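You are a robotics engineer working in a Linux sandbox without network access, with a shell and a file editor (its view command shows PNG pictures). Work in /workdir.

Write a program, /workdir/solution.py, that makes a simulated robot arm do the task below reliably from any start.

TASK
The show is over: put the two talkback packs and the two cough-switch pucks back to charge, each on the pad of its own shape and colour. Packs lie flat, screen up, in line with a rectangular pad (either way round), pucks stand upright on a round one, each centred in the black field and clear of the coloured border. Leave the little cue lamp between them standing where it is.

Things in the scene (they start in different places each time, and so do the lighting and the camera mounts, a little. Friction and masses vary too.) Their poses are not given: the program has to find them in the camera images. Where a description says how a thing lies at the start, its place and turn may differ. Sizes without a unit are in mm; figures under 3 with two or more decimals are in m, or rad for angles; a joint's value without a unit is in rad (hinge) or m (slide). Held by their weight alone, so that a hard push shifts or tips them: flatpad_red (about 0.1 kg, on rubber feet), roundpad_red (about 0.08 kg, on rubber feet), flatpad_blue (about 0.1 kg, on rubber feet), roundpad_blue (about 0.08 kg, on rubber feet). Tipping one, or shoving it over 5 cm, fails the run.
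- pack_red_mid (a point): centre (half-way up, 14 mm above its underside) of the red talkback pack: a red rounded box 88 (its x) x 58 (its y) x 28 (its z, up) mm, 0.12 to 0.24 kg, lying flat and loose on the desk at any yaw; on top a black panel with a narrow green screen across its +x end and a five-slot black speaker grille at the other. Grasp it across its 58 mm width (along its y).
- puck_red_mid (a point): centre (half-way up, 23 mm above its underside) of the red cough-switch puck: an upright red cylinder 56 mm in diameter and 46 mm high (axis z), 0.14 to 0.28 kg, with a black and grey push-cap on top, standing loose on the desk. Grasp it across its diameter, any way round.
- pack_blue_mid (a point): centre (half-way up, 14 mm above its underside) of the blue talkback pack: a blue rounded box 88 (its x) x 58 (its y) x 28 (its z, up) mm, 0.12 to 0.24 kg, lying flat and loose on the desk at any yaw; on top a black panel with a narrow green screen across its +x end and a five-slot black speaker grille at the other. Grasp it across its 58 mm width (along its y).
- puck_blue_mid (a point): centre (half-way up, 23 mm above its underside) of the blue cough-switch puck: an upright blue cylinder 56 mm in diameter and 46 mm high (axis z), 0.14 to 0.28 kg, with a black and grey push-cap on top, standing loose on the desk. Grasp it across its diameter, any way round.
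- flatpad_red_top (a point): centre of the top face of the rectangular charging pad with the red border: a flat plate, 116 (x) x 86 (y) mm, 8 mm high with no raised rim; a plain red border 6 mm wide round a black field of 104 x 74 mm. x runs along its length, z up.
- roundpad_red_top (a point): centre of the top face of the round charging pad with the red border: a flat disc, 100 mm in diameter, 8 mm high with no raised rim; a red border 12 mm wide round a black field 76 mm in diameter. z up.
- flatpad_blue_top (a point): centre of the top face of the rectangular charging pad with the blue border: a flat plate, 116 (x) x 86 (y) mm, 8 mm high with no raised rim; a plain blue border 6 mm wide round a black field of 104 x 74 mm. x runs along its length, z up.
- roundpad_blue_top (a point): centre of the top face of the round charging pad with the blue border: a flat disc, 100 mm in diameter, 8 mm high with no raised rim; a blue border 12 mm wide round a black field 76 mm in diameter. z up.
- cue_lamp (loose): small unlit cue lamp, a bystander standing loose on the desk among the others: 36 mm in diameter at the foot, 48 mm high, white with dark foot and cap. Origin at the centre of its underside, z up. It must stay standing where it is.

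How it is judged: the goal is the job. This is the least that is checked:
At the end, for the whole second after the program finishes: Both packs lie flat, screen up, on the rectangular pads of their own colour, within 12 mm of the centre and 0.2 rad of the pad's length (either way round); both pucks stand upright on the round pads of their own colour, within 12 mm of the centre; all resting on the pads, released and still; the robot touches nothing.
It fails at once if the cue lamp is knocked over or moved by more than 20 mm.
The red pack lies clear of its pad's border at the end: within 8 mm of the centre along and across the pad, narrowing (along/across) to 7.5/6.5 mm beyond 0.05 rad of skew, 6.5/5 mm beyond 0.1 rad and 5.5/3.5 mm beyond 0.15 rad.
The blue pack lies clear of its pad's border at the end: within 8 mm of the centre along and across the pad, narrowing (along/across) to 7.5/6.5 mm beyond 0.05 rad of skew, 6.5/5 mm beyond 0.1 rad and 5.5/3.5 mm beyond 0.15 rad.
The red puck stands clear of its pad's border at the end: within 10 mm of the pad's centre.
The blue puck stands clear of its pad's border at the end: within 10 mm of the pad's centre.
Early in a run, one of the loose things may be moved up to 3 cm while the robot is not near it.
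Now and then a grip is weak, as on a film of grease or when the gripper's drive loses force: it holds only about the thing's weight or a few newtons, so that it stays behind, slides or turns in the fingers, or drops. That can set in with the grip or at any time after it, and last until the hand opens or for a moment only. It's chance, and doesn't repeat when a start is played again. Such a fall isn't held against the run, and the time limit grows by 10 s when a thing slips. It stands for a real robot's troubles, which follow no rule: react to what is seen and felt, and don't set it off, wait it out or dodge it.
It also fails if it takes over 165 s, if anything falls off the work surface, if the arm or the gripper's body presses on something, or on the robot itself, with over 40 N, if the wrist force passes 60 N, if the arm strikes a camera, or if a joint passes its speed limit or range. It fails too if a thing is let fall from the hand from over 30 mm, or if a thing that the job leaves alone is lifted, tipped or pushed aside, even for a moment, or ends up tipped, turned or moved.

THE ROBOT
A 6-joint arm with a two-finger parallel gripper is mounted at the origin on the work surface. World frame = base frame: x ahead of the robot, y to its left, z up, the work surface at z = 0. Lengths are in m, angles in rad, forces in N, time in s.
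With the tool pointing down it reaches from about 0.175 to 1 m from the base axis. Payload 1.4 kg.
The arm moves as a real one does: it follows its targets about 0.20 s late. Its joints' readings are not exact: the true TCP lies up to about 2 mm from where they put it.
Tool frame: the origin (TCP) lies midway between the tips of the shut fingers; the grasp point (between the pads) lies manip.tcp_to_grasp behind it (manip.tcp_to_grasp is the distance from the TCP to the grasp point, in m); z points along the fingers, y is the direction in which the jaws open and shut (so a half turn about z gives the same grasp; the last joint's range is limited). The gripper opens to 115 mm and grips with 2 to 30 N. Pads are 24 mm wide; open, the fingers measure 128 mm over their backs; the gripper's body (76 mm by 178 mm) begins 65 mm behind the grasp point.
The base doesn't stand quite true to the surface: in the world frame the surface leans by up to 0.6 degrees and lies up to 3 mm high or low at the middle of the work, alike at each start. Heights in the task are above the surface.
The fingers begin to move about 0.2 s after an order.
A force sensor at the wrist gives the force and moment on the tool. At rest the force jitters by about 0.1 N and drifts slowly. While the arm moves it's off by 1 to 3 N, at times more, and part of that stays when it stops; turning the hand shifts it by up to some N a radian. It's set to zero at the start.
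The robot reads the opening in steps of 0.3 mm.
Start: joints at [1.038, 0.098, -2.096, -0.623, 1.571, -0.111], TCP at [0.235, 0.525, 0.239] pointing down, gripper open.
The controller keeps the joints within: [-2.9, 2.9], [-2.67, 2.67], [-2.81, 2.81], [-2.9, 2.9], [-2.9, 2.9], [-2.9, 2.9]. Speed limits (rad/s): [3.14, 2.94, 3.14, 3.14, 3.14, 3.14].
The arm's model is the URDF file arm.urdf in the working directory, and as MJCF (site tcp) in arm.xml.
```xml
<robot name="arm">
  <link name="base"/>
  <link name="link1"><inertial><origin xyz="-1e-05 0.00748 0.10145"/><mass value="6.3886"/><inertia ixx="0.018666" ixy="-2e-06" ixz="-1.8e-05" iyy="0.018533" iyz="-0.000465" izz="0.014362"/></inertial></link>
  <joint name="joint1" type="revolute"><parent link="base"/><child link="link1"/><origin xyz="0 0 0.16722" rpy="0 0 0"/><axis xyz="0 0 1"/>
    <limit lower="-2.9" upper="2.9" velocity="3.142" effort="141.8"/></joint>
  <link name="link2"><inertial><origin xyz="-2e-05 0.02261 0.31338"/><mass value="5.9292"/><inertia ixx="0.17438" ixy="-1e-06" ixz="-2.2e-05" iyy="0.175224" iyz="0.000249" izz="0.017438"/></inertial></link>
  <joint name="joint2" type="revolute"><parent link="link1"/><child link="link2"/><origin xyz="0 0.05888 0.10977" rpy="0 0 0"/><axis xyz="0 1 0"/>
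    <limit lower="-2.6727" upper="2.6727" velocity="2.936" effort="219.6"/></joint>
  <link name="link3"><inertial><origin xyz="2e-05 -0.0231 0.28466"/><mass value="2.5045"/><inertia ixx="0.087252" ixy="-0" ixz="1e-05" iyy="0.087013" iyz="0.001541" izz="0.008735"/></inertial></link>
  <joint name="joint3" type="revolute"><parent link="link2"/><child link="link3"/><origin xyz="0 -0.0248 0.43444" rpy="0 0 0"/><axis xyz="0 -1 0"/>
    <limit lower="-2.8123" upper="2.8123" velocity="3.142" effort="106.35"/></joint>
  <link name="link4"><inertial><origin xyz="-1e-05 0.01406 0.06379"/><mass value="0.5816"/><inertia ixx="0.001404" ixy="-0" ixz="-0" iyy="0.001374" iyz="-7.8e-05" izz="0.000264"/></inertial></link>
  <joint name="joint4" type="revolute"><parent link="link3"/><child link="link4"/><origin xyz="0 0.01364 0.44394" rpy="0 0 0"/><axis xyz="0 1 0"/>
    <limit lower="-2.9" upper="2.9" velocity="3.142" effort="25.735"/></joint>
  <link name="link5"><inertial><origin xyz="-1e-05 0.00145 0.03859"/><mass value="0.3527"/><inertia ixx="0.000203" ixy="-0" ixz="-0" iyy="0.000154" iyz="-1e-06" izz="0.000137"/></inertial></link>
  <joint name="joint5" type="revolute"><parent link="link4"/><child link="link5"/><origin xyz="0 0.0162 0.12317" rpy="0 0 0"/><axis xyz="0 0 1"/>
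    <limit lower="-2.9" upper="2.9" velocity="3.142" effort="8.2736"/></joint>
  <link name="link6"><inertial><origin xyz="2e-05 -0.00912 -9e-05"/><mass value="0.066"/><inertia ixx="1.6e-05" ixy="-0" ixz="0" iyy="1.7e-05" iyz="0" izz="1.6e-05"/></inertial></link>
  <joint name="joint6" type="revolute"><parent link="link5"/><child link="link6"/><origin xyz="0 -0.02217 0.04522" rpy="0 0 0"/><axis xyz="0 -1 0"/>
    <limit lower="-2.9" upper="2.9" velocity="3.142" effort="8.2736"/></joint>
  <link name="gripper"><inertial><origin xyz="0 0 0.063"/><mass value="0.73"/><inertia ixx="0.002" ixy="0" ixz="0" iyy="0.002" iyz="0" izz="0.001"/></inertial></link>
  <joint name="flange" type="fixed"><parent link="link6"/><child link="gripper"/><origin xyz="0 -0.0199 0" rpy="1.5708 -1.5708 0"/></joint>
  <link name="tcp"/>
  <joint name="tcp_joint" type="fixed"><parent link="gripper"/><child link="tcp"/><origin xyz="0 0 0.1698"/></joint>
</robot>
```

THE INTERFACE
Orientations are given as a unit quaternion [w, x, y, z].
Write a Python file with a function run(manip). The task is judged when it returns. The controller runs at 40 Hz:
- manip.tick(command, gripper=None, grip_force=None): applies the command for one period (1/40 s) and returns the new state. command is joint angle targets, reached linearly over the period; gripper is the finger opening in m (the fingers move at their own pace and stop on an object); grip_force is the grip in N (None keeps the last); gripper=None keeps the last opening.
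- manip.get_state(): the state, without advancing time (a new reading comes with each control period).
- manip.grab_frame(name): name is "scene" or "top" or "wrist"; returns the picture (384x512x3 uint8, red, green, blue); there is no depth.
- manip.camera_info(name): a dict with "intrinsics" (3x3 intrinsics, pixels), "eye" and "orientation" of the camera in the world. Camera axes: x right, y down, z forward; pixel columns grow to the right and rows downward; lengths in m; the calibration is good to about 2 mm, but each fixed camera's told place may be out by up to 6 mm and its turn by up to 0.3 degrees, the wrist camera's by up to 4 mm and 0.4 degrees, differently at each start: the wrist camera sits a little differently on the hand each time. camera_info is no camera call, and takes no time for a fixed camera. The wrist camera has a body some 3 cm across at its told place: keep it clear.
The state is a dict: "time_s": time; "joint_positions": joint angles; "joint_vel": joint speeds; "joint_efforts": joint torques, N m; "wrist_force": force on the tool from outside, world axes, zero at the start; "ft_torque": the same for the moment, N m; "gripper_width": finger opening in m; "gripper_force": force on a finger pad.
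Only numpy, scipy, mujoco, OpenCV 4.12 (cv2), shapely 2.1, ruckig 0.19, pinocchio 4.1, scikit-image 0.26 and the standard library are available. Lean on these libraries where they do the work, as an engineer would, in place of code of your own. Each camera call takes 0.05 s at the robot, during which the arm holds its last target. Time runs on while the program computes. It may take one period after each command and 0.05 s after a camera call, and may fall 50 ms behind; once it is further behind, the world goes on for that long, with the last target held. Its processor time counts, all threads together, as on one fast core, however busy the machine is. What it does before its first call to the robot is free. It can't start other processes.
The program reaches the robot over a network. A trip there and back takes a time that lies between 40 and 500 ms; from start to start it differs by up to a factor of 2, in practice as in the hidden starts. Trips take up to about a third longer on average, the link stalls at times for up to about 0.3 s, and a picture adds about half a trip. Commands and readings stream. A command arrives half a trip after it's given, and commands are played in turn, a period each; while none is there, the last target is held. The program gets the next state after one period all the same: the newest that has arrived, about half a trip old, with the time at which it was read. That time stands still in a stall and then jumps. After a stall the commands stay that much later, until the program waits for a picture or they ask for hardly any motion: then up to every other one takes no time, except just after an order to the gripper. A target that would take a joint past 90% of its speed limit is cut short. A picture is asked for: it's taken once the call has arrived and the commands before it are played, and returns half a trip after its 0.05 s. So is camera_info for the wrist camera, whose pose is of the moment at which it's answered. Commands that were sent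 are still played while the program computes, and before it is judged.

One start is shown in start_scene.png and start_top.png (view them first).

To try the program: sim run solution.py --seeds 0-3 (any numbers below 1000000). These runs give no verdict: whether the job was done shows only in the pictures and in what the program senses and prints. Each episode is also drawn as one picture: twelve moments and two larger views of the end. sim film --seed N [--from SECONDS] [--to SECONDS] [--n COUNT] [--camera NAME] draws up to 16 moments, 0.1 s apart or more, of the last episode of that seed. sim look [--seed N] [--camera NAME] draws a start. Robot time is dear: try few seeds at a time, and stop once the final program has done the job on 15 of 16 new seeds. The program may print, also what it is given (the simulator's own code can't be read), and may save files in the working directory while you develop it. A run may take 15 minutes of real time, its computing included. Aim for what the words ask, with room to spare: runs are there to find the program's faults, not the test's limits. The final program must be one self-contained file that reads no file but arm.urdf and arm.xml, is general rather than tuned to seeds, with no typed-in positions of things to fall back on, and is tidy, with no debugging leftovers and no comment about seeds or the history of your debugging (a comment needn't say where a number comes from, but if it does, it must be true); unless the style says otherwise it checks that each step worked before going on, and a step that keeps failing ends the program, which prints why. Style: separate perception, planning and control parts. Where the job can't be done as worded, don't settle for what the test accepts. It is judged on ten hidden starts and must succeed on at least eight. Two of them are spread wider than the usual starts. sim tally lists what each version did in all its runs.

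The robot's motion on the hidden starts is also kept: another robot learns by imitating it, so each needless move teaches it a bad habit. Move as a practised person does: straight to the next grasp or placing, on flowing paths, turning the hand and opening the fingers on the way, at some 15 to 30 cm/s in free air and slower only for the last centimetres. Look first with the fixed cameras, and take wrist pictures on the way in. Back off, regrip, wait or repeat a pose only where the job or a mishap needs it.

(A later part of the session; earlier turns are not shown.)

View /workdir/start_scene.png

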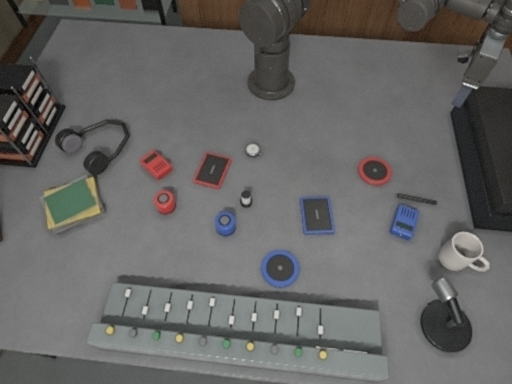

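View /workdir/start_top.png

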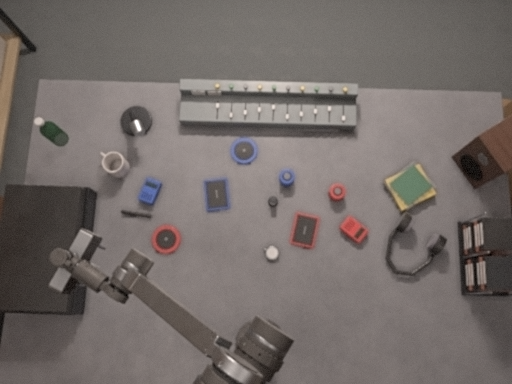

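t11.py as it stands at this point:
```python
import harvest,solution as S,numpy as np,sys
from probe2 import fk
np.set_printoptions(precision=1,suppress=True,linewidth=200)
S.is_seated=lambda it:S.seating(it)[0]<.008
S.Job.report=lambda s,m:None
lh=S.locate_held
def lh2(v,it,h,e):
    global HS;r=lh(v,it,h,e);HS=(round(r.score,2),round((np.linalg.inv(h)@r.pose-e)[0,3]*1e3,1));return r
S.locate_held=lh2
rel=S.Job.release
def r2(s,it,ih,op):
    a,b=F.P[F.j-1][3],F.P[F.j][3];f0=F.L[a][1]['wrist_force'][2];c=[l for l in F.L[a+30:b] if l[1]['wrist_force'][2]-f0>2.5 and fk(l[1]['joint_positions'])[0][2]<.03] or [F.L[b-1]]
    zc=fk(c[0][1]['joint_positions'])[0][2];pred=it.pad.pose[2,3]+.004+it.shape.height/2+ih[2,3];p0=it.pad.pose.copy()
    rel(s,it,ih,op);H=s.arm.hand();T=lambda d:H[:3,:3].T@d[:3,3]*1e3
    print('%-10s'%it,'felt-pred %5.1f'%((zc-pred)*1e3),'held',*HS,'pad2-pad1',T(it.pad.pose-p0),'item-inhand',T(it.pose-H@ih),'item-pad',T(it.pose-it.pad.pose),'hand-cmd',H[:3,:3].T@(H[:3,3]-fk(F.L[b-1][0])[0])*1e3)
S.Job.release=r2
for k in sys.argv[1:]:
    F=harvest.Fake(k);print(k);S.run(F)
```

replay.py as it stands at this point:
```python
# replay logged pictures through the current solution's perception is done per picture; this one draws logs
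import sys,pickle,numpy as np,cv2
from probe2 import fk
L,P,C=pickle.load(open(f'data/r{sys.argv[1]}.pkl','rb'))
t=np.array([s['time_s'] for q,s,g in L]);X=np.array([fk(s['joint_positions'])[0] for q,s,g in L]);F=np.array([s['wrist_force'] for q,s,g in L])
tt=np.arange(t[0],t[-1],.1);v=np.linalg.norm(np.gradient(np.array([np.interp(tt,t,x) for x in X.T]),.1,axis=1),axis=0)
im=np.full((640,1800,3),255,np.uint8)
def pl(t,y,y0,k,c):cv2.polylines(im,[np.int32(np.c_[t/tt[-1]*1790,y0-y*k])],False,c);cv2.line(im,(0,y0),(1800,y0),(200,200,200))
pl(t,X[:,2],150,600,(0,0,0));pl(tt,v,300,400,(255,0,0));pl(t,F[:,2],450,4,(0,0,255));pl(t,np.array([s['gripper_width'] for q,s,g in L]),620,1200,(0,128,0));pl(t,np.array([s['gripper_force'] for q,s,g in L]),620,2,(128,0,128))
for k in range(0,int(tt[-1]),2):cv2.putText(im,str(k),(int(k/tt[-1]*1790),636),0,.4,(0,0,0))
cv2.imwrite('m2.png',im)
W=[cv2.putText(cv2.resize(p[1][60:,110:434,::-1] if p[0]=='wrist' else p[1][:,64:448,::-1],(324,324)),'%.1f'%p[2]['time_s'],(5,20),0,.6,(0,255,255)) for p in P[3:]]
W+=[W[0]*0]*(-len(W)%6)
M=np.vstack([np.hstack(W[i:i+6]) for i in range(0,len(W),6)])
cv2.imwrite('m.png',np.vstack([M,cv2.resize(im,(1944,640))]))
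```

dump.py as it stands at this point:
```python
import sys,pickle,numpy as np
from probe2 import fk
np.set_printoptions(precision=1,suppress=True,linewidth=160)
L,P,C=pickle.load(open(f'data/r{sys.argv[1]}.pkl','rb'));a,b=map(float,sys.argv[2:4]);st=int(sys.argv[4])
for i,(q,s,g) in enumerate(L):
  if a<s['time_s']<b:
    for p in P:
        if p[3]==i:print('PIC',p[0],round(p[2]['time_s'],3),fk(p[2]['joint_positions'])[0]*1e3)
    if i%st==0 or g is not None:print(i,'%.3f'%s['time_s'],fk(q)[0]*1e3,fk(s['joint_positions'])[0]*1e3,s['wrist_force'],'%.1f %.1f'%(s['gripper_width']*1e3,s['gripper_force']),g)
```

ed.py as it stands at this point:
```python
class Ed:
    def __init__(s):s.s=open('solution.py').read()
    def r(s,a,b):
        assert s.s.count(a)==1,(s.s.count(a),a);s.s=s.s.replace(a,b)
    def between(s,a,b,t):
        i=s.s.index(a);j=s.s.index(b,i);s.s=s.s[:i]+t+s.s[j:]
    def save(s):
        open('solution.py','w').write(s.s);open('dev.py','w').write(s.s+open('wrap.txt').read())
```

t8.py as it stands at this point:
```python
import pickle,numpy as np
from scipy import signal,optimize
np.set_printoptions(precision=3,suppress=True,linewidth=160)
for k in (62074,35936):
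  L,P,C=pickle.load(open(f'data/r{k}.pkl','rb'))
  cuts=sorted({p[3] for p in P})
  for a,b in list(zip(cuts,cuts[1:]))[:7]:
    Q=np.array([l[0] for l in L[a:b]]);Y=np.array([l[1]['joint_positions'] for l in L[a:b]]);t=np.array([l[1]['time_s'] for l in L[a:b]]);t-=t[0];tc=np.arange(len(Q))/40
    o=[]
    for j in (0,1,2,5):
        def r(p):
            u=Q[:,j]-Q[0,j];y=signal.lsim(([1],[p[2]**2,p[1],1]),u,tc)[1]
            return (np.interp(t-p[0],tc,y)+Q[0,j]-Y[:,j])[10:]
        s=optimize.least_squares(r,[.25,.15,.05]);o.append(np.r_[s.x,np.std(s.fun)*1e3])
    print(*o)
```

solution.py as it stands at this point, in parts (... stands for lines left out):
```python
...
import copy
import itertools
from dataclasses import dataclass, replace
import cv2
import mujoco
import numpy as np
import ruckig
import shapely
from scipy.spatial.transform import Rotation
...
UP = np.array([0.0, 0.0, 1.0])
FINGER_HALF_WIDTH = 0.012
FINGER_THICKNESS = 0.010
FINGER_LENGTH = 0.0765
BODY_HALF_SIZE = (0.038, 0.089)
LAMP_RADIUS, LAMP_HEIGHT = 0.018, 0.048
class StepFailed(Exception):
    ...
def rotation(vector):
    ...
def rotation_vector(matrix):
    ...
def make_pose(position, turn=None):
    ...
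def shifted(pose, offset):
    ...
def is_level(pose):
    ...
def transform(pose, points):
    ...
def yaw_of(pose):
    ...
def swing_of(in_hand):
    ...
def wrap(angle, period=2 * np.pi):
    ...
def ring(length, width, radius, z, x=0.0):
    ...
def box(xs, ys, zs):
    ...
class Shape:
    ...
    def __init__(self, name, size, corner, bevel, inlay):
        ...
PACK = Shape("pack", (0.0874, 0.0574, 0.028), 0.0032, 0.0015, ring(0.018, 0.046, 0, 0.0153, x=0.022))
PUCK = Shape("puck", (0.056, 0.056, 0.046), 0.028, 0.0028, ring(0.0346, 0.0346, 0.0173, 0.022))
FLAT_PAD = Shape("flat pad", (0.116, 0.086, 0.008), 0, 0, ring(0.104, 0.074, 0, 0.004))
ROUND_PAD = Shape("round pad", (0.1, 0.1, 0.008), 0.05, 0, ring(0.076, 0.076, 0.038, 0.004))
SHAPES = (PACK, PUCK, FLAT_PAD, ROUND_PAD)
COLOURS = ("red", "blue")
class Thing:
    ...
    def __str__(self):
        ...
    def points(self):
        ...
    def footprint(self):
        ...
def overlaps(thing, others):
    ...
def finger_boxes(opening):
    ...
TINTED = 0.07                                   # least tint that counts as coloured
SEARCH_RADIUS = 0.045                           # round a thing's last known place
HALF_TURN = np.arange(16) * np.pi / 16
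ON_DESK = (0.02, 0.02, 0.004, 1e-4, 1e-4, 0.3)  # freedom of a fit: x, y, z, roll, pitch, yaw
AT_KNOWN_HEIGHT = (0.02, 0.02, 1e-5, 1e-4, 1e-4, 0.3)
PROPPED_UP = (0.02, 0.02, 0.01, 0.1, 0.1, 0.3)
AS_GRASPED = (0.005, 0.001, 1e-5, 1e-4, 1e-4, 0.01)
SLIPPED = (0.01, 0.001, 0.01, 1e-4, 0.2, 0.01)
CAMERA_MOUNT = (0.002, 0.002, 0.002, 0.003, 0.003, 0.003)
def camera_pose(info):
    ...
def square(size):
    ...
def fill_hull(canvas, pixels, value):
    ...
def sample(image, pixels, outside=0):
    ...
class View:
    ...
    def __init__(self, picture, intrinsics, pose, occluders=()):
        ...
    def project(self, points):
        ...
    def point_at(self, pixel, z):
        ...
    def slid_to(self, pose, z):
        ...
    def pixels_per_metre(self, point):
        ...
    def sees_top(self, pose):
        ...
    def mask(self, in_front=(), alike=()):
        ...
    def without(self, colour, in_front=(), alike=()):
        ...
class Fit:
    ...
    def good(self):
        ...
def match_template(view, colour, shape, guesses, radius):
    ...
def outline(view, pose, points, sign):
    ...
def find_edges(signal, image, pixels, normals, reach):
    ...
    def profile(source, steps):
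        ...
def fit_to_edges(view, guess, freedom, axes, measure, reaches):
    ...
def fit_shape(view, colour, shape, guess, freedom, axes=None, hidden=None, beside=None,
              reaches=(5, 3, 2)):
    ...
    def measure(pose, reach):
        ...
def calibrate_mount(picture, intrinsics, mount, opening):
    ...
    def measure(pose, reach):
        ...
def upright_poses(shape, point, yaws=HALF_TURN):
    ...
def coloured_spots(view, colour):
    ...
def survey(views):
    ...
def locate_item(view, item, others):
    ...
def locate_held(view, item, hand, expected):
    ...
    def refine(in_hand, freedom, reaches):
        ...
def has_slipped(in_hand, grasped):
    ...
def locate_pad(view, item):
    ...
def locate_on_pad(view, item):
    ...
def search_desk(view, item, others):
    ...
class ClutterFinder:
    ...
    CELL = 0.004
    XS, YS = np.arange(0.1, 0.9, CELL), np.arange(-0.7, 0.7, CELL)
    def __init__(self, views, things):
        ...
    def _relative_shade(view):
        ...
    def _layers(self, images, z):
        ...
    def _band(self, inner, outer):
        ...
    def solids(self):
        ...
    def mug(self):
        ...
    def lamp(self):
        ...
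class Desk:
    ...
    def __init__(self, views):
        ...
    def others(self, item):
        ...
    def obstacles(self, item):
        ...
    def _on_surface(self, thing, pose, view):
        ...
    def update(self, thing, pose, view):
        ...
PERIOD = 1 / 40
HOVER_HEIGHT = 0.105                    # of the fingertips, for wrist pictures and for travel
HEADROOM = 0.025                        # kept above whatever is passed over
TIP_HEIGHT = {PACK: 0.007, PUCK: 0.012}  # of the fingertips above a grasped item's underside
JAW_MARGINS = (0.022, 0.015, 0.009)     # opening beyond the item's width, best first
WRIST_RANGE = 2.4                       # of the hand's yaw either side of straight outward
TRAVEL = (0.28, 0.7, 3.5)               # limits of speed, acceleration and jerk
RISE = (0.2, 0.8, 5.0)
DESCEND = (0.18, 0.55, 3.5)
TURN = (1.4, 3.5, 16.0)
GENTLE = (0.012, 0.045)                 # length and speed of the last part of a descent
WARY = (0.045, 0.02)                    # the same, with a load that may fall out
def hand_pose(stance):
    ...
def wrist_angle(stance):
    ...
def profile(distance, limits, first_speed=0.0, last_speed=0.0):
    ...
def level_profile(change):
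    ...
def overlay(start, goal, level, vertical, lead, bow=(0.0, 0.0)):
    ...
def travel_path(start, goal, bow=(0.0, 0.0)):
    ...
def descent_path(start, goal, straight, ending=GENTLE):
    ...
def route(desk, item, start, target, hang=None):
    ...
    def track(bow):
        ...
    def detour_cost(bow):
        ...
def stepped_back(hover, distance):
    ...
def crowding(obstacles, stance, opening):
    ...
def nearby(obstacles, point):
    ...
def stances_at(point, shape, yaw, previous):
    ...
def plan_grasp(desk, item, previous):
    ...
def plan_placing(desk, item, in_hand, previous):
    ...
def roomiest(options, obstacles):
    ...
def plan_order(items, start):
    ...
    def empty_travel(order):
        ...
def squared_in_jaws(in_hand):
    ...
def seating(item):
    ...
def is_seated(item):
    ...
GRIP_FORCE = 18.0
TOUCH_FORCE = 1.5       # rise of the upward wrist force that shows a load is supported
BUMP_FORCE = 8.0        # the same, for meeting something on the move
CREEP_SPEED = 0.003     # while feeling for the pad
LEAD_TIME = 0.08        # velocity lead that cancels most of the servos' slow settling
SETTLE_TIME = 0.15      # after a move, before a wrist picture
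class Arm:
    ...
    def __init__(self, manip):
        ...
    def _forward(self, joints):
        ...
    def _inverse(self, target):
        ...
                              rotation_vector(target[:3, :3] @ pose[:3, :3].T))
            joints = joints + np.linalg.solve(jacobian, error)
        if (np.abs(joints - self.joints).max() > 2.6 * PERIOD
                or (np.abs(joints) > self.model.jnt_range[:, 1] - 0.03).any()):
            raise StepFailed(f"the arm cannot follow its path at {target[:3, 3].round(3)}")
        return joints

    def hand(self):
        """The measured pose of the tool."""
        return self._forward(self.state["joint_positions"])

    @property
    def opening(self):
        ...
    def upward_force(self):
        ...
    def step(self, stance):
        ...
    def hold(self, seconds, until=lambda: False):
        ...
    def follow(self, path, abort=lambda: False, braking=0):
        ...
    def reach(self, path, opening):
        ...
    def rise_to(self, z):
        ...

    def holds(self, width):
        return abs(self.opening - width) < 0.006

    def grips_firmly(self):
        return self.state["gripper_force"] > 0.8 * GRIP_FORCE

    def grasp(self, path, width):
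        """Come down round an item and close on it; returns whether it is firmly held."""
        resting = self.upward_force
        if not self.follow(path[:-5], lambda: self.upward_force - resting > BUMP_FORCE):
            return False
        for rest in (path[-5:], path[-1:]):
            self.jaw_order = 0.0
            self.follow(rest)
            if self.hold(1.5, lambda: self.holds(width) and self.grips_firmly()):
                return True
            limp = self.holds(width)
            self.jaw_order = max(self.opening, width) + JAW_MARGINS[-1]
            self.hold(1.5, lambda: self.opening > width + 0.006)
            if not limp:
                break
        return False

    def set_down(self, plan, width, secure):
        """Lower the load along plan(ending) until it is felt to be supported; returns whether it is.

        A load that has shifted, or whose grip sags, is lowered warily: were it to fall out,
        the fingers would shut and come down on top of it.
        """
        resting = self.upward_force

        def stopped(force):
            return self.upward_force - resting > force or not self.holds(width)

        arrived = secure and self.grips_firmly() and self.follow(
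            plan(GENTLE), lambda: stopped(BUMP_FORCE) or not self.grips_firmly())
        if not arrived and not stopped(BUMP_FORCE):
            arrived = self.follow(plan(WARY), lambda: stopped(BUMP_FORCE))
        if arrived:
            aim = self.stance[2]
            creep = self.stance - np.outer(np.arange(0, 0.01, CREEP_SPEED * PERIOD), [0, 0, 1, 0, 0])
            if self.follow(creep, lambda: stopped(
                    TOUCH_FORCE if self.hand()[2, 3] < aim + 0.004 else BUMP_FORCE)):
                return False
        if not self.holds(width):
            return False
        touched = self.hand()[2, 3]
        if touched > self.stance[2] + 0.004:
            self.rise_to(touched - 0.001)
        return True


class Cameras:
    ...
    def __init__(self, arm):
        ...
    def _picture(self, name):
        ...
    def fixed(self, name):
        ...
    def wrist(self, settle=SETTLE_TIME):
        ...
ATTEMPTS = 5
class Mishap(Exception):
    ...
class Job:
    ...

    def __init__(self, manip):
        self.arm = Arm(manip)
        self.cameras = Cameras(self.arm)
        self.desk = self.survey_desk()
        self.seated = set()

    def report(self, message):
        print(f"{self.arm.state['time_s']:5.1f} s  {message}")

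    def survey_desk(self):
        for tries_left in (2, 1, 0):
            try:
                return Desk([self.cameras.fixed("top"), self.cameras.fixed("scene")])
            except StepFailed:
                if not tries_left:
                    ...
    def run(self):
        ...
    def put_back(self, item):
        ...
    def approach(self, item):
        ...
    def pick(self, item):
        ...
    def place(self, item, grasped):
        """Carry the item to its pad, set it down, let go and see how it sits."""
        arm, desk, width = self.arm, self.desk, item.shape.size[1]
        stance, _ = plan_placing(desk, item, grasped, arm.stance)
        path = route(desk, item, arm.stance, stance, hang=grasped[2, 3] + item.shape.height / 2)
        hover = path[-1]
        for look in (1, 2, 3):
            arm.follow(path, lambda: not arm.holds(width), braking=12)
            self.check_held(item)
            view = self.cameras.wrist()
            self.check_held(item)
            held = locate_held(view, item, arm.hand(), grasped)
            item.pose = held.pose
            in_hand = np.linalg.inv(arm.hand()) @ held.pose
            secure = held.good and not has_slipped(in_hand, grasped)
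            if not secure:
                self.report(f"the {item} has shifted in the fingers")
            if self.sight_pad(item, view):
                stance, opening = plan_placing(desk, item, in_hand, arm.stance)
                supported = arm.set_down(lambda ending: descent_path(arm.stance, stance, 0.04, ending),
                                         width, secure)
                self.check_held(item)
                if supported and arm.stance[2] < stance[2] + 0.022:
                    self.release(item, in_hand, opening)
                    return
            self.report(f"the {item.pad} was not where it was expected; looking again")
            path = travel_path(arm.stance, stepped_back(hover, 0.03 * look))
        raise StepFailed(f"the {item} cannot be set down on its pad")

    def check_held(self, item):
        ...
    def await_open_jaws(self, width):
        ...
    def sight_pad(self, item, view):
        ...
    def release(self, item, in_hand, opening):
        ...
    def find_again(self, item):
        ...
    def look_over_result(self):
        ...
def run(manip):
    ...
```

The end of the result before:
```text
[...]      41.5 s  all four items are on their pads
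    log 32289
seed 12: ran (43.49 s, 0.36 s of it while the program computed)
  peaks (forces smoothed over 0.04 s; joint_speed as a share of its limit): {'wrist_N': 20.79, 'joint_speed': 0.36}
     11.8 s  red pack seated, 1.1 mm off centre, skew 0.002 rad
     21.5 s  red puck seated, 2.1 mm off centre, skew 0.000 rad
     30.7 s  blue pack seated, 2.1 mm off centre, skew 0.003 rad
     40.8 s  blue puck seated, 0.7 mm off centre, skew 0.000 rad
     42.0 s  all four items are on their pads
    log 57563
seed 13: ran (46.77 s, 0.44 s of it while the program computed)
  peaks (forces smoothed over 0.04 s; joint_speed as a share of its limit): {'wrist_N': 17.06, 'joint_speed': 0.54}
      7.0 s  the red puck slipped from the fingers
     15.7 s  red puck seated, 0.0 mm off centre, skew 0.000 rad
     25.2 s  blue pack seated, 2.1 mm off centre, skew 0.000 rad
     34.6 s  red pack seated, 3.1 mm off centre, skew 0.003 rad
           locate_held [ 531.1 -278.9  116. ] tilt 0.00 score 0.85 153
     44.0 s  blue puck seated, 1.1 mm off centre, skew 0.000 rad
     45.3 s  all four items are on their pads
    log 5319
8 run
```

```bash
cd /workdir; python t11.py 32898 29131 65998 30721 32289 57563 5319| grep pack; python replay.py 81363; python dump.py 5319 5.7 7.3 3; cat > t12.py <<'E'
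# before/after of everything that must be left alone
import pickle,sys,cv2,numpy as np
I=[]
for k in sys.argv[1:]:
    L,P,C=pickle.load(open(f'data/r{k}.pkl','rb'));a,b=[cv2.cvtColor(p[1],cv2.COLOR_RGB2GRAY).astype(float) for p in (P[2],P[-1])];b*=np.median(a/(b+.1))
    I.append(cv2.putText(np.clip(np.dstack([b,b,a])*1.3,0,255).astype(np.uint8)[90:330].copy(),k,(5,230),0,.6,(0,255,255)))
I+=[I[0]*0]*(-len(I)%3)
cv2.imwrite('m2.png',np.vstack([np.hstack(I[i:i+3]) for i in range(0,len(I),3)]))
E
python t12.py 35936 62074 76667 7015 72828 61097 32898 29131 81363 65998 30721 32289 57563 5319
```

View /workdir/m.png

View /workdir/m2.png

```text
red pack   felt-pred  -0.3 held 0.97 -0.9 pad2-pad1 [-0.1  0.6  0.4] item-inhand [ 0.8 -0.3 -1.2] item-pad [  1.5  -1.1 -18. ] hand-cmd [ 0.5 -0.2 -0.2]
blue pack  felt-pred  -0.0 held 0.86 -0.5 pad2-pad1 [-0.3 -0.2 -0.1] item-inhand [ 0.6 -0.1 -1.3] item-pad [  1.5   0.1 -18. ] hand-cmd [ 0.6  0.  -0.4]
blue pack  felt-pred  -1.1 held 0.99 -0.2 pad2-pad1 [-0.7 -0.1  0.4] item-inhand [ 1.2 -0.4 -1.9] item-pad [  2.4  -0.6 -18. ] hand-cmd [ 0.5 -0.2 -0.1]
red pack   felt-pred   0.1 held 1.0 -0.3 pad2-pad1 [ 0.3 -0.9  0.2] item-inhand [ 0.3  0.  -0.6] item-pad [  0.3   1.3 -18. ] hand-cmd [ 0.3  0.4 -0.2]
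blue pack  felt-pred  -1.4 held 1.0 -1.2 pad2-pad1 [-0.3 -1.8  0.6] item-inhand [ 1.1  0.  -2. ] item-pad [  1.6   2.3 -18. ] hand-cmd [ 0.3  0.4 -0.1]
red pack   felt-pred   1.2 held 0.97 -0.6 pad2-pad1 [-1.2 -0.2 -0.2] item-inhand [-0.2 -0.  -1.2] item-pad [  1.2   0.1 -18. ] hand-cmd [ 0.2 -0.1  0.1]
blue pack  felt-pred  -0.5 held 0.92 -0.6 pad2-pad1 [-1.2 -0.2  0.3] item-inhand [ 0.8 -0.2 -1.6] item-pad [  2.6  -0.1 -18. ] hand-cmd [ 0.6 -0.  -0.2]
red pack   felt-pred   1.0 held 0.99 -0.8 pad2-pad1 [-0.7  0.1  0. ] item-inhand [ 0.2 -0.  -0.1] item-pad [  1.4  -0.3 -18. ] hand-cmd [ 0.6 -0.1 -0.6]
red pack   felt-pred  -1.2 held 0.99 -0.5 pad2-pad1 [-1.2  0.1  0.6] item-inhand [ 1.  -0.3 -1.7] item-pad [  2.5  -0.6 -18. ] hand-cmd [ 0.4 -0.2 -0.1]
blue pack  felt-pred   0.2 held 0.93 -0.4 pad2-pad1 [-0.1 -0.9  0.1] item-inhand [ 0.6  0.1 -1.3] item-pad [  1.2   1.4 -18. ] hand-cmd [ 0.5  0.3 -0.3]
red pack   felt-pred   0.4 held 0.99 0.3 pad2-pad1 [-0.5 -0.5  0.5] item-inhand [-0.   0.1  0.1] item-pad [  0.8   0.8 -18. ] hand-cmd [ 0.4  0.3 -0.3]
blue pack  felt-pred   1.3 held 1.0 -0.3 pad2-pad1 [-0.5  0.1 -0.1] item-inhand [ 0.8  0.1 -1. ] item-pad [  2.2  -0.1 -18. ] hand-cmd [ 0.8 -0.1 -0.3]
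blue pack  felt-pred   0.7 held 0.99 0.5 pad2-pad1 [-1.3  0.1  0.1] item-inhand [ 0.4 -0.2 -0.8] item-pad [  2.1  -0.6 -18. ] hand-cmd [ 0.4 -0.3 -0.4]
red pack   felt-pred  -0.6 held 0.99 -0.7 pad2-pad1 [-1.7 -0.4  0.5] item-inhand [ 0.9 -0.2 -1.5] item-pad [  3.1   0.2 -18. ] hand-cmd [ 0.5 -0.  -0.1]
150 5.717 [564.5 379.8   7.8] [564.3 379.6   8. ] [ 0.4  0.3 -0.1] 78.0 0.0 None
153 5.833 [564.5 379.8   7.8] [564.5 379.7   8. ] [0.3 0.4 0.2] 70.4 0.0 None
156 5.892 [564.5 379.8   7.8] [564.6 379.8   8.1] [0.2 0.3 0.3] 62.0 0.0 None
159 5.992 [564.5 379.8   7.9] [564.6 379.8   8.1] [ 0.2  0.5 -0.3] 55.6 18.0 None
162 6.042 [564.5 379.8  10.2] [564.6 379.8   8.1] [ 0.4  0.4 -0.5] 55.6 18.0 None
165 6.133 [564.4 379.7  17.4] [564.6 379.8   8.1] [ 0.4  0.4 -0.4] 55.6 18.0 None
168 6.200 [564.4 379.7  30. ] [564.6 379.8   8.1] [-0.   0.2  0.2] 55.9 6.4 None
171 6.292 [564.2 379.6  46. ] [564.6 379.8   8.1] [0.  0.2 0.1] 55.9 5.9 None
174 6.367 [564.2 379.6  62.2] [564.6 379.7   8.2] [ 0.8  0.2 -0.5] 55.9 5.9 None
177 6.442 [563.5 378.1  77.3] [564.2 379.5   9.9] [ 1.1 -0.2 -1. ] 55.9 5.9 None
180 6.492 [561.6 373.4  91.4] [564.1 379.4  13.2] [ 1.2 -0.2 -1.1] 55.9 5.9 None
183 6.592 [557.8 364.5 101.8] [564.2 379.5  23.1] [ 1.3  0.2 -1.3] 55.9 5.9 None
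186 6.667 [552.4 351.9 106.6] [564.1 379.4  33.8] [ 0.7 -0.3 -1.7] 55.9 5.9 None
189 6.742 [545.4 335.6 106.9] [564.4 379.5  47.8] [-0.4 -0.3 -0.8] 44.8 0.0 None
192 6.783 [540.3 323.3 105.5] [564.5 379.6  56.3] [ 1.2 -0.1 -0.4] 31.4 0.0 None
195 6.783 [537.2 315.7 105. ] [564.5 379.6  56.3] [ 1.2 -0.1 -0.4] 31.4 0.0 None
198 6.958 [536.1 312.8 105. ] [562.5 372.6  90.4] [-0.3  0.9 -0.5] 1.2 0.0 None
201 7.033 [536.9 314.5 105. ] [559.2 364.5 100.6] [ 0.9 -0.9  0.5] 0.6 0.0 None
```

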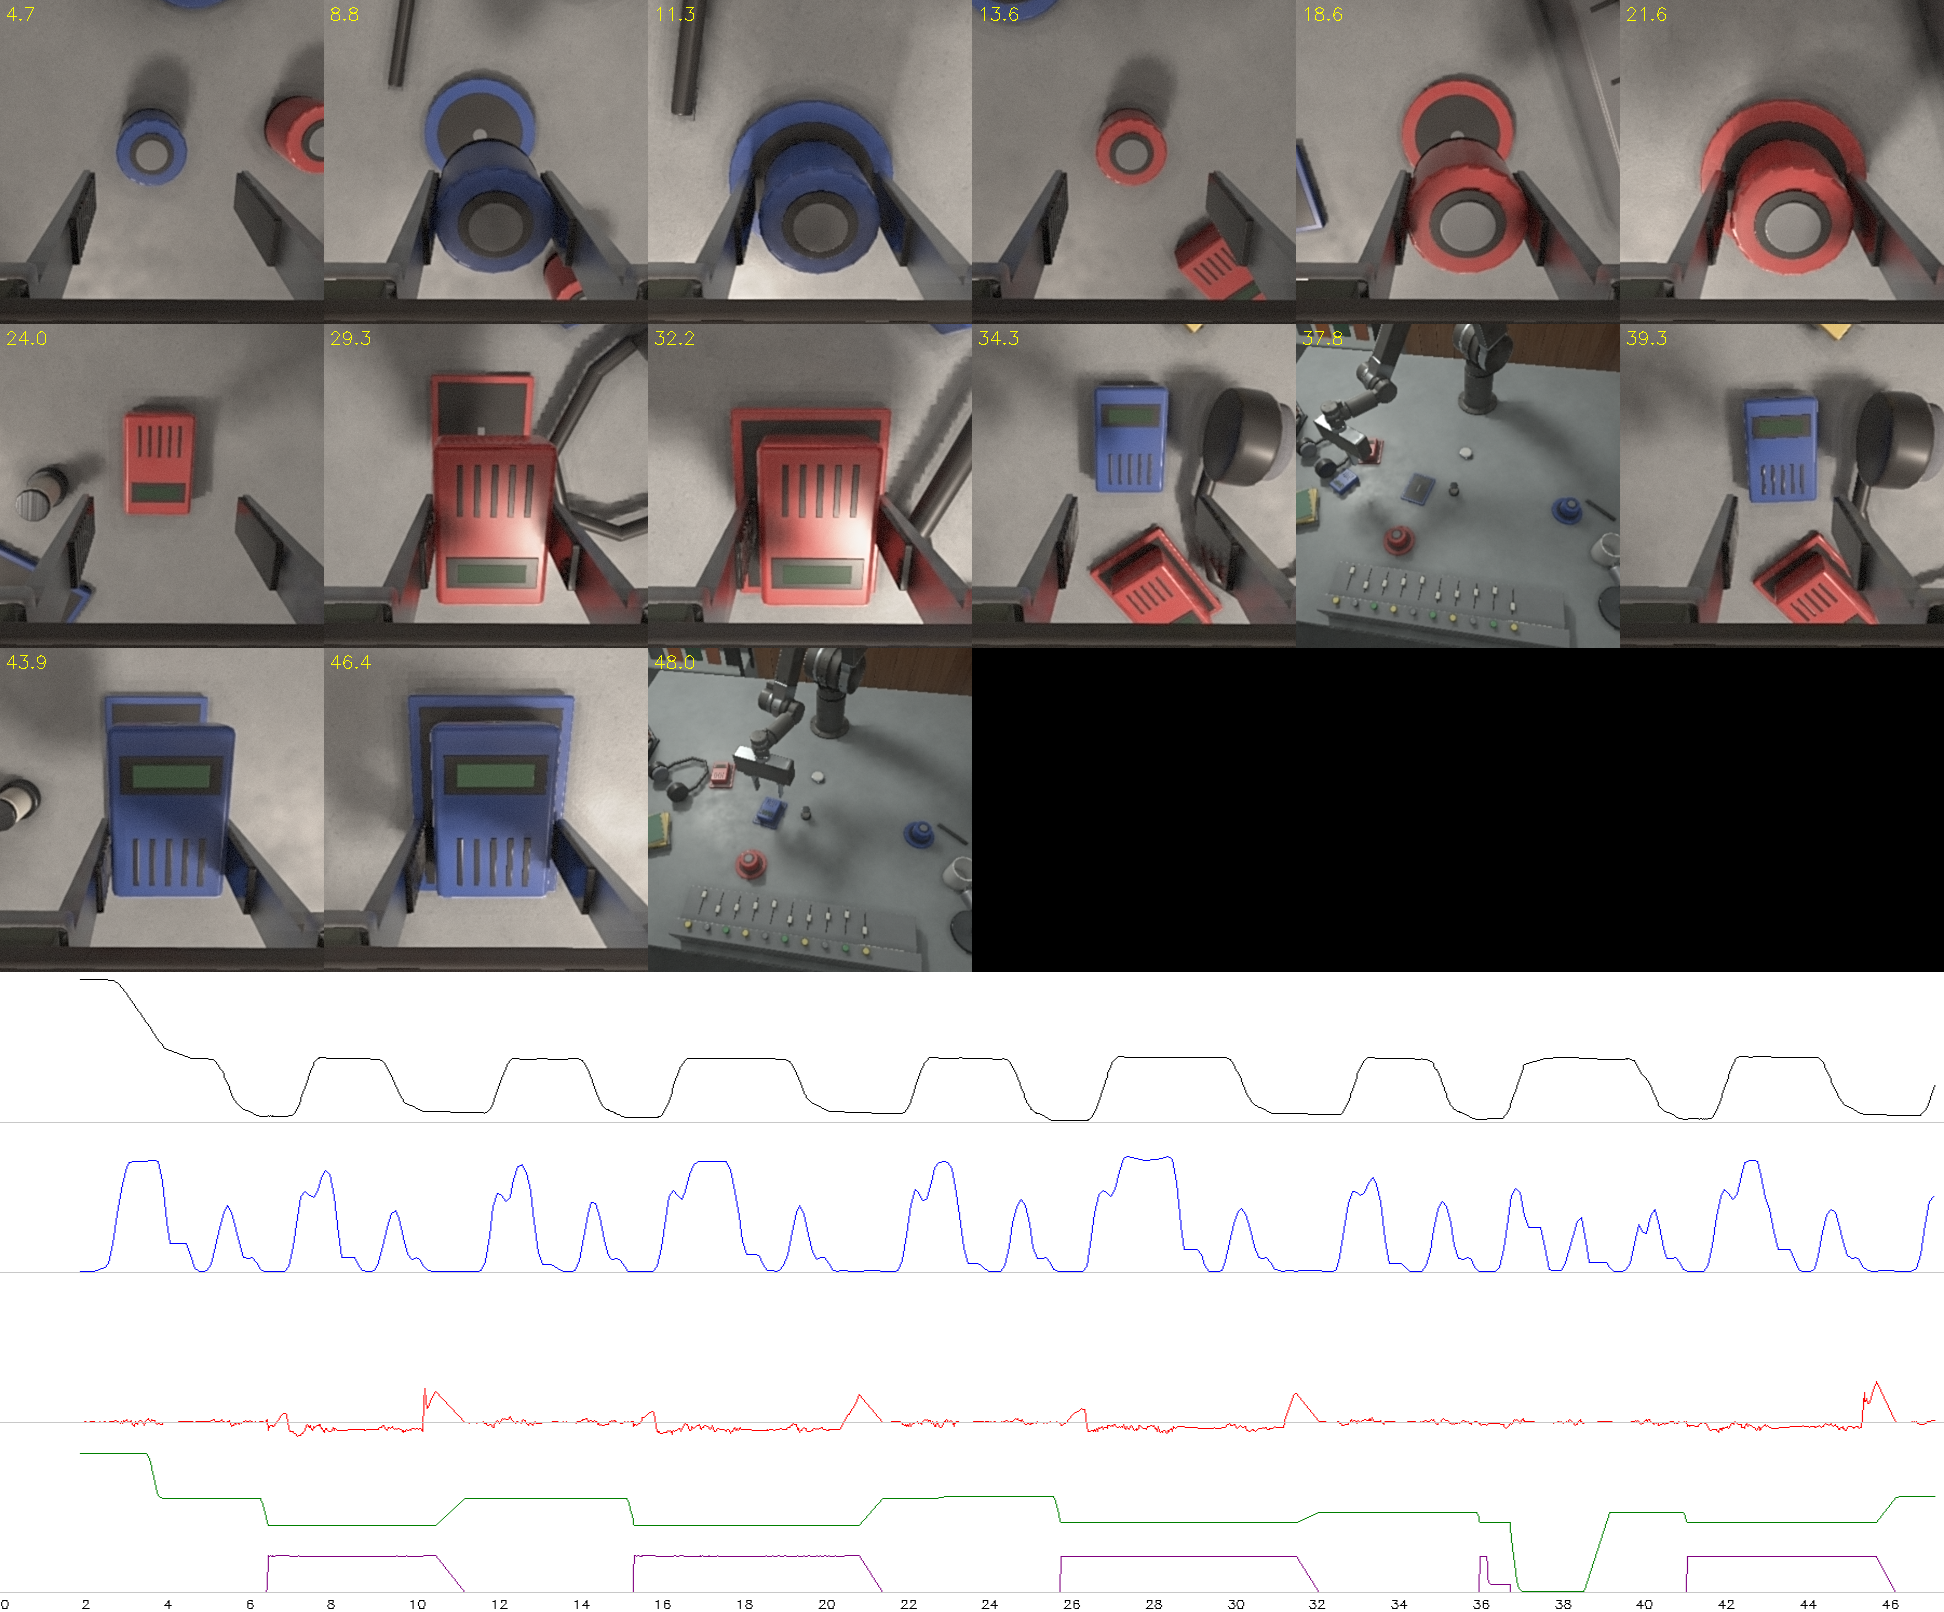

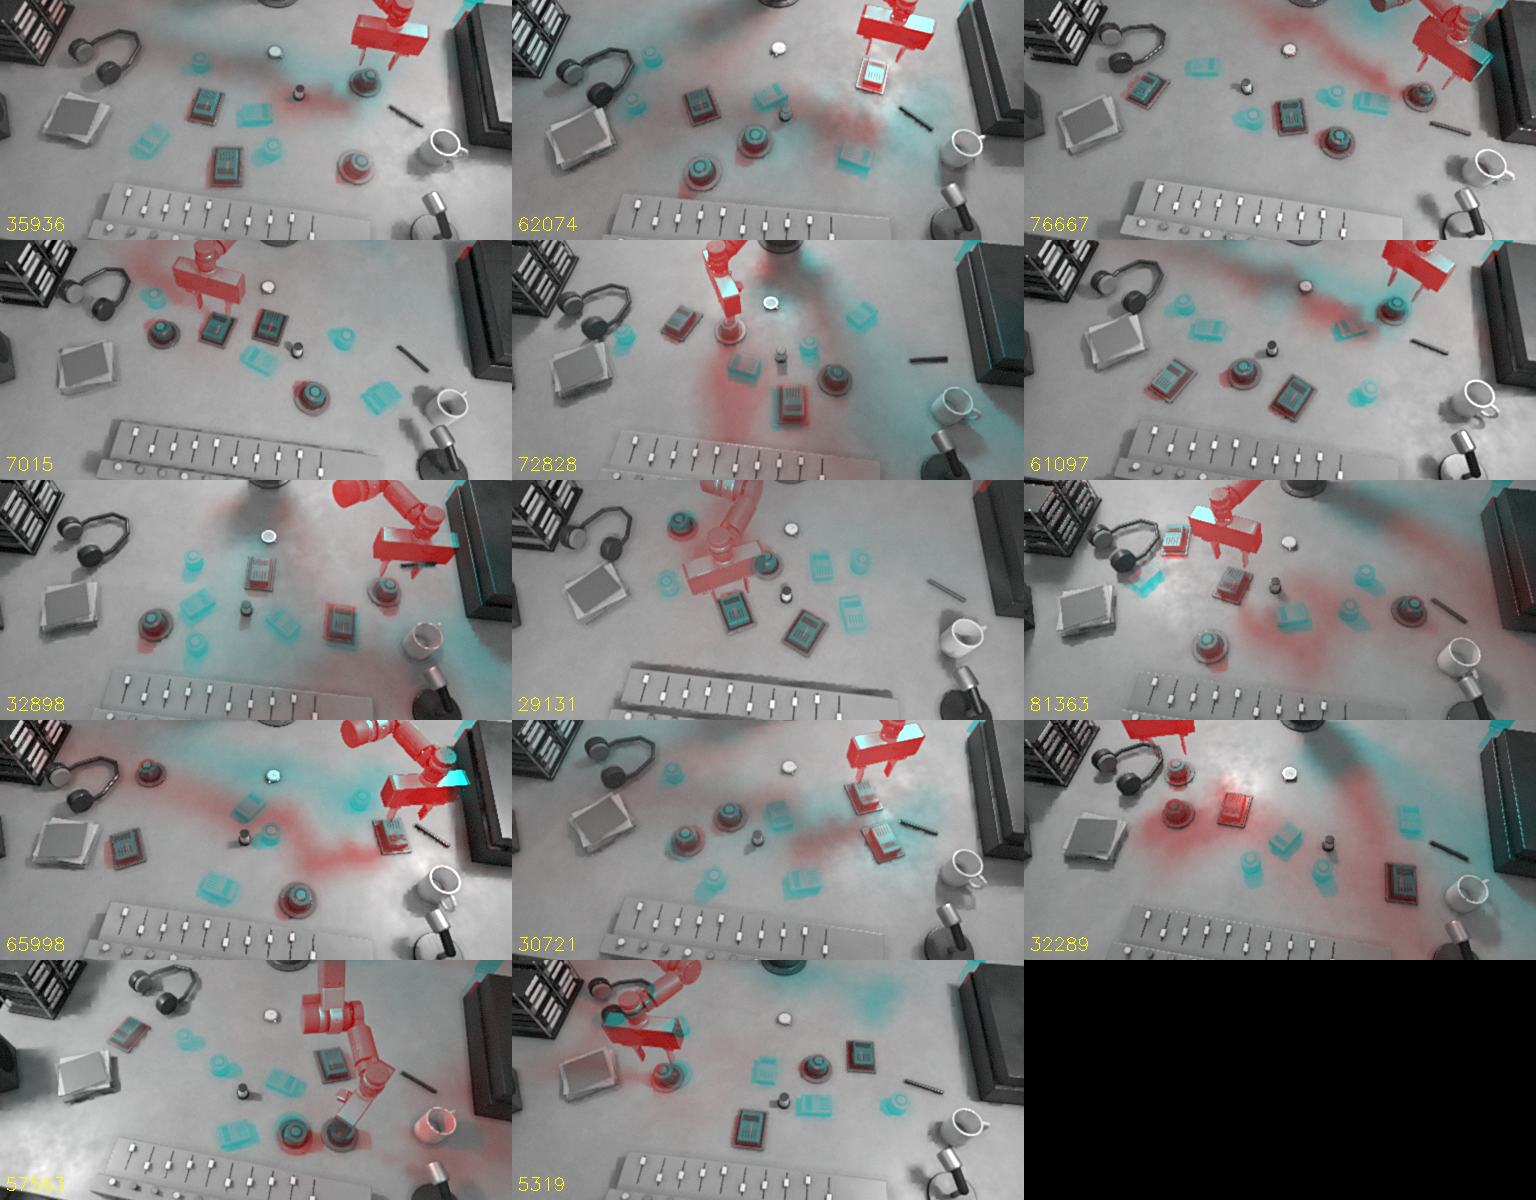

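```bash
cd /workdir; python - <<'E'
from ed import Ed
e=Ed()
e.between("    def grasp(self","    def set_down",'''    def _grip_takes(self, width):
        return self.hold(1.5, lambda: self.holds(width) and self.grips_firmly())

    def _regrip(self, width):
        self.jaw_order = width + JAW_MARGINS[-1]
        self.hold(1.5, lambda: self.opening > width + 0.003)
        self.jaw_order = 0.0
        return self._grip_takes(width)

    def grasp(self, path, width):
        """Come down round an item and close on it; returns whether it is firmly held."""
        resting = self.upward_force
        if not self.follow(path[:-5], lambda: self.upward_force - resting > BUMP_FORCE):
            return False
        self.jaw_order = 0.0
        self.follow(path[-5:])
        return self._grip_takes(width) or (self.holds(width) and self._regrip(width))

    def carry(self, path, width, depth=0.0):
        """Follow a path with a load, and halt if it is lost.

        `depth` is how far the fingers reach down the sides of a load that starts on the desk.
        If the grip sags before they have risen that far, the load is put back and gripped afresh.
        """
        start = self.stance

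        def sags_early():
            return not self.grips_firmly() and self.stance[2] - start[2] < depth - 0.008

        for _ in range(3):
            low = int((path[:, 2] - start[2] < depth).sum()) if depth else 0
            if self.follow(path[:low], sags_early, braking=3):
                self.follow(path[low:], lambda: not self.holds(width), braking=12)
                return
            self.hold(0.1)
            self.follow(descent_path(self.stance, start, 0.0))
            if not self._regrip(width) and not self.holds(width):
                return
        raise StepFailed("the grip keeps giving way")

''')
e.r("""            low = int((path[:, 2] - start[2] < depth).sum()) if depth else 0
            if self.follow(path[:low], sags_early, braking=3):""","""            if self.follow(path[:low], sags_early, braking=3):""")
e.r("        start = self.stance\n","        start = self.stance\n        low = int((np.abs(path[:, 2] - start[2]) < depth).sum())\n")
e.r("""        hover = path[-1]
        for look in (1, 2, 3):
            arm.follow(path, lambda: not arm.holds(width), braking=12)
""","""        arm.carry(path, width, depth=item.shape.height / 2 - grasped[2, 3])
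        for look in range(3):
            if look:
                self.report(f"the {item.pad} was not where it was expected; looking again")
                arm.carry(travel_path(arm.stance, stepped_back(path[-1], 0.03 * look)), width)
""")
e.r("""            self.report(f"the {item.pad} was not where it was expected; looking again")
            path = travel_path(arm.stance, stepped_back(hover, 0.03 * look))
""","")
e.r("""    def _regrip(self, width):
""","""    def _regrip(self, width):
        self.report("the grip is weak; gripping afresh")
""")
rep='''    def report(self, message):
        print(f"{self.arm.state['time_s']:5.1f} s  {message}")

'''
e.r(rep,"")
e.r("    def hand(self):",rep.replace("self.arm.","self.")+"    def hand(self):")
e.r("        self.cameras = Cameras(self.arm)\n","        self.report = self.arm.report\n        self.cameras = Cameras(self.arm)\n")
e.save()
E
cat > inject.txt <<'E'

# development only: each item is dropped once, at a chosen distance from its pad
_place=Job.place;_todo={};_dist=[0.22,0.075,0.03,0.0]
def _p(self,item,g):
    m=self.arm.manip
    if item not in _todo:
        _todo[item]=d=_dist.pop(int(item.pose[0,3]*1e5)%len(_dist));print('   inject',item,d);t0=_M.tick;n=[0]
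        def tick(q,gr=None,f=None):
            if n[0]==0 and self.arm.stance[2]>.09 and np.linalg.norm(self.arm.stance[:2]-item.pad.pose[:2,3])<d+.006:n[0]=1;gr,f=.064,18
            elif 0<n[0]<9:
                n[0]+=1
                if n[0]==9:gr,f=0.,18
            return t0(m,q,gr,f)
        m.tick=tick
    try:return _place(self,item,g)
    finally:m.__dict__.pop('tick',None)
Job.place=_p
E
cat dev.py inject.txt > drop_test.py; sim run drop_test.py --seeds 20-22 | grep -v -e drawn -e printed
```

```text
seed 20: ran (55.74 s, 0.58 s of it while the program computed)
  peaks (forces smoothed over 0.04 s; joint_speed as a share of its limit): {'wrist_N': 12.85, 'joint_speed': 0.44}
       inject blue puck 0.075
      9.2 s  the blue puck slipped from the fingers
           search_desk [402.  178.1  23. ] tilt 0.00 score 0.64 0
           search_desk [411.  169.6  23. ] tilt 0.00 score 0.56 0
           locate_pad [4.066e+02 2.178e+02 3.000e-01] tilt 0.00 score 0.88 116
     17.4 s  blue puck seated, 1.2 mm off centre, skew 0.000 rad
       inject red puck 0.0
     23.6 s  the red puck slipped from the fingers
           search_desk [599.8 255.5  23. ] tilt 0.00 score 0.44 0
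           locate_held [565.2 278.6 114.9] tilt 0.00 score 0.85 152
     31.6 s  red puck seated, 1.1 mm off centre, skew 0.000 rad
       inject red pack 0.22
     37.9 s  the red pack slipped from the fingers
     45.7 s  red pack seated, 0.6 mm off centre, skew 0.002 rad
       inject blue pack 0.03
     52.7 s  the blue pack slipped from the fingers
     53.9 s  blue pack seated, 1.0 mm off centre, skew 0.011 rad
     54.2 s  all four items are on their pads
    log 86161
seed 21: stopped at 13.78 s: the force at the wrist passed 60 N (13.78 s, 0.34 s of it while the program computed)
  peaks (forces smoothed over 0.04 s; joint_speed as a share of its limit): {'wrist_N': 62.63, 'joint_speed': 0.4}
       inject red puck 0.03
     10.7 s  the red puck slipped from the fingers
    log 79889
seed 22: ran (59.76 s, 0.53 s of it while the program computed)
  peaks (forces smoothed over 0.04 s; joint_speed as a share of its limit): {'wrist_N': 13.02, 'joint_speed': 0.22}
       inject blue pack 0.22
      9.1 s  the blue pack slipped from the fingers
           search_desk [596.9 127.1  14. ] tilt 0.00 score 0.49 0
     19.6 s  blue pack seated, 3.1 mm off centre, skew 0.002 rad
       inject blue puck 0.03
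     27.8 s  the blue puck slipped from the fingers
           search_desk [709.6  84.2  23. ] tilt 0.00 score 0.42 0
     30.1 s  blue puck seated, 4.9 mm off centre, skew 0.000 rad
       inject red puck 0.0
     38.2 s  the red puck slipped from the fingers
     40.3 s  red puck seated, 1.6 mm off centre, skew 0.000 rad
       inject red pack 0.075
     48.3 s  the red pack slipped from the fingers
     56.7 s  red pack seated, 1.8 mm off centre, skew 0.007 rad
     58.1 s  all four items are on their pads
    log 5806
3 run
```

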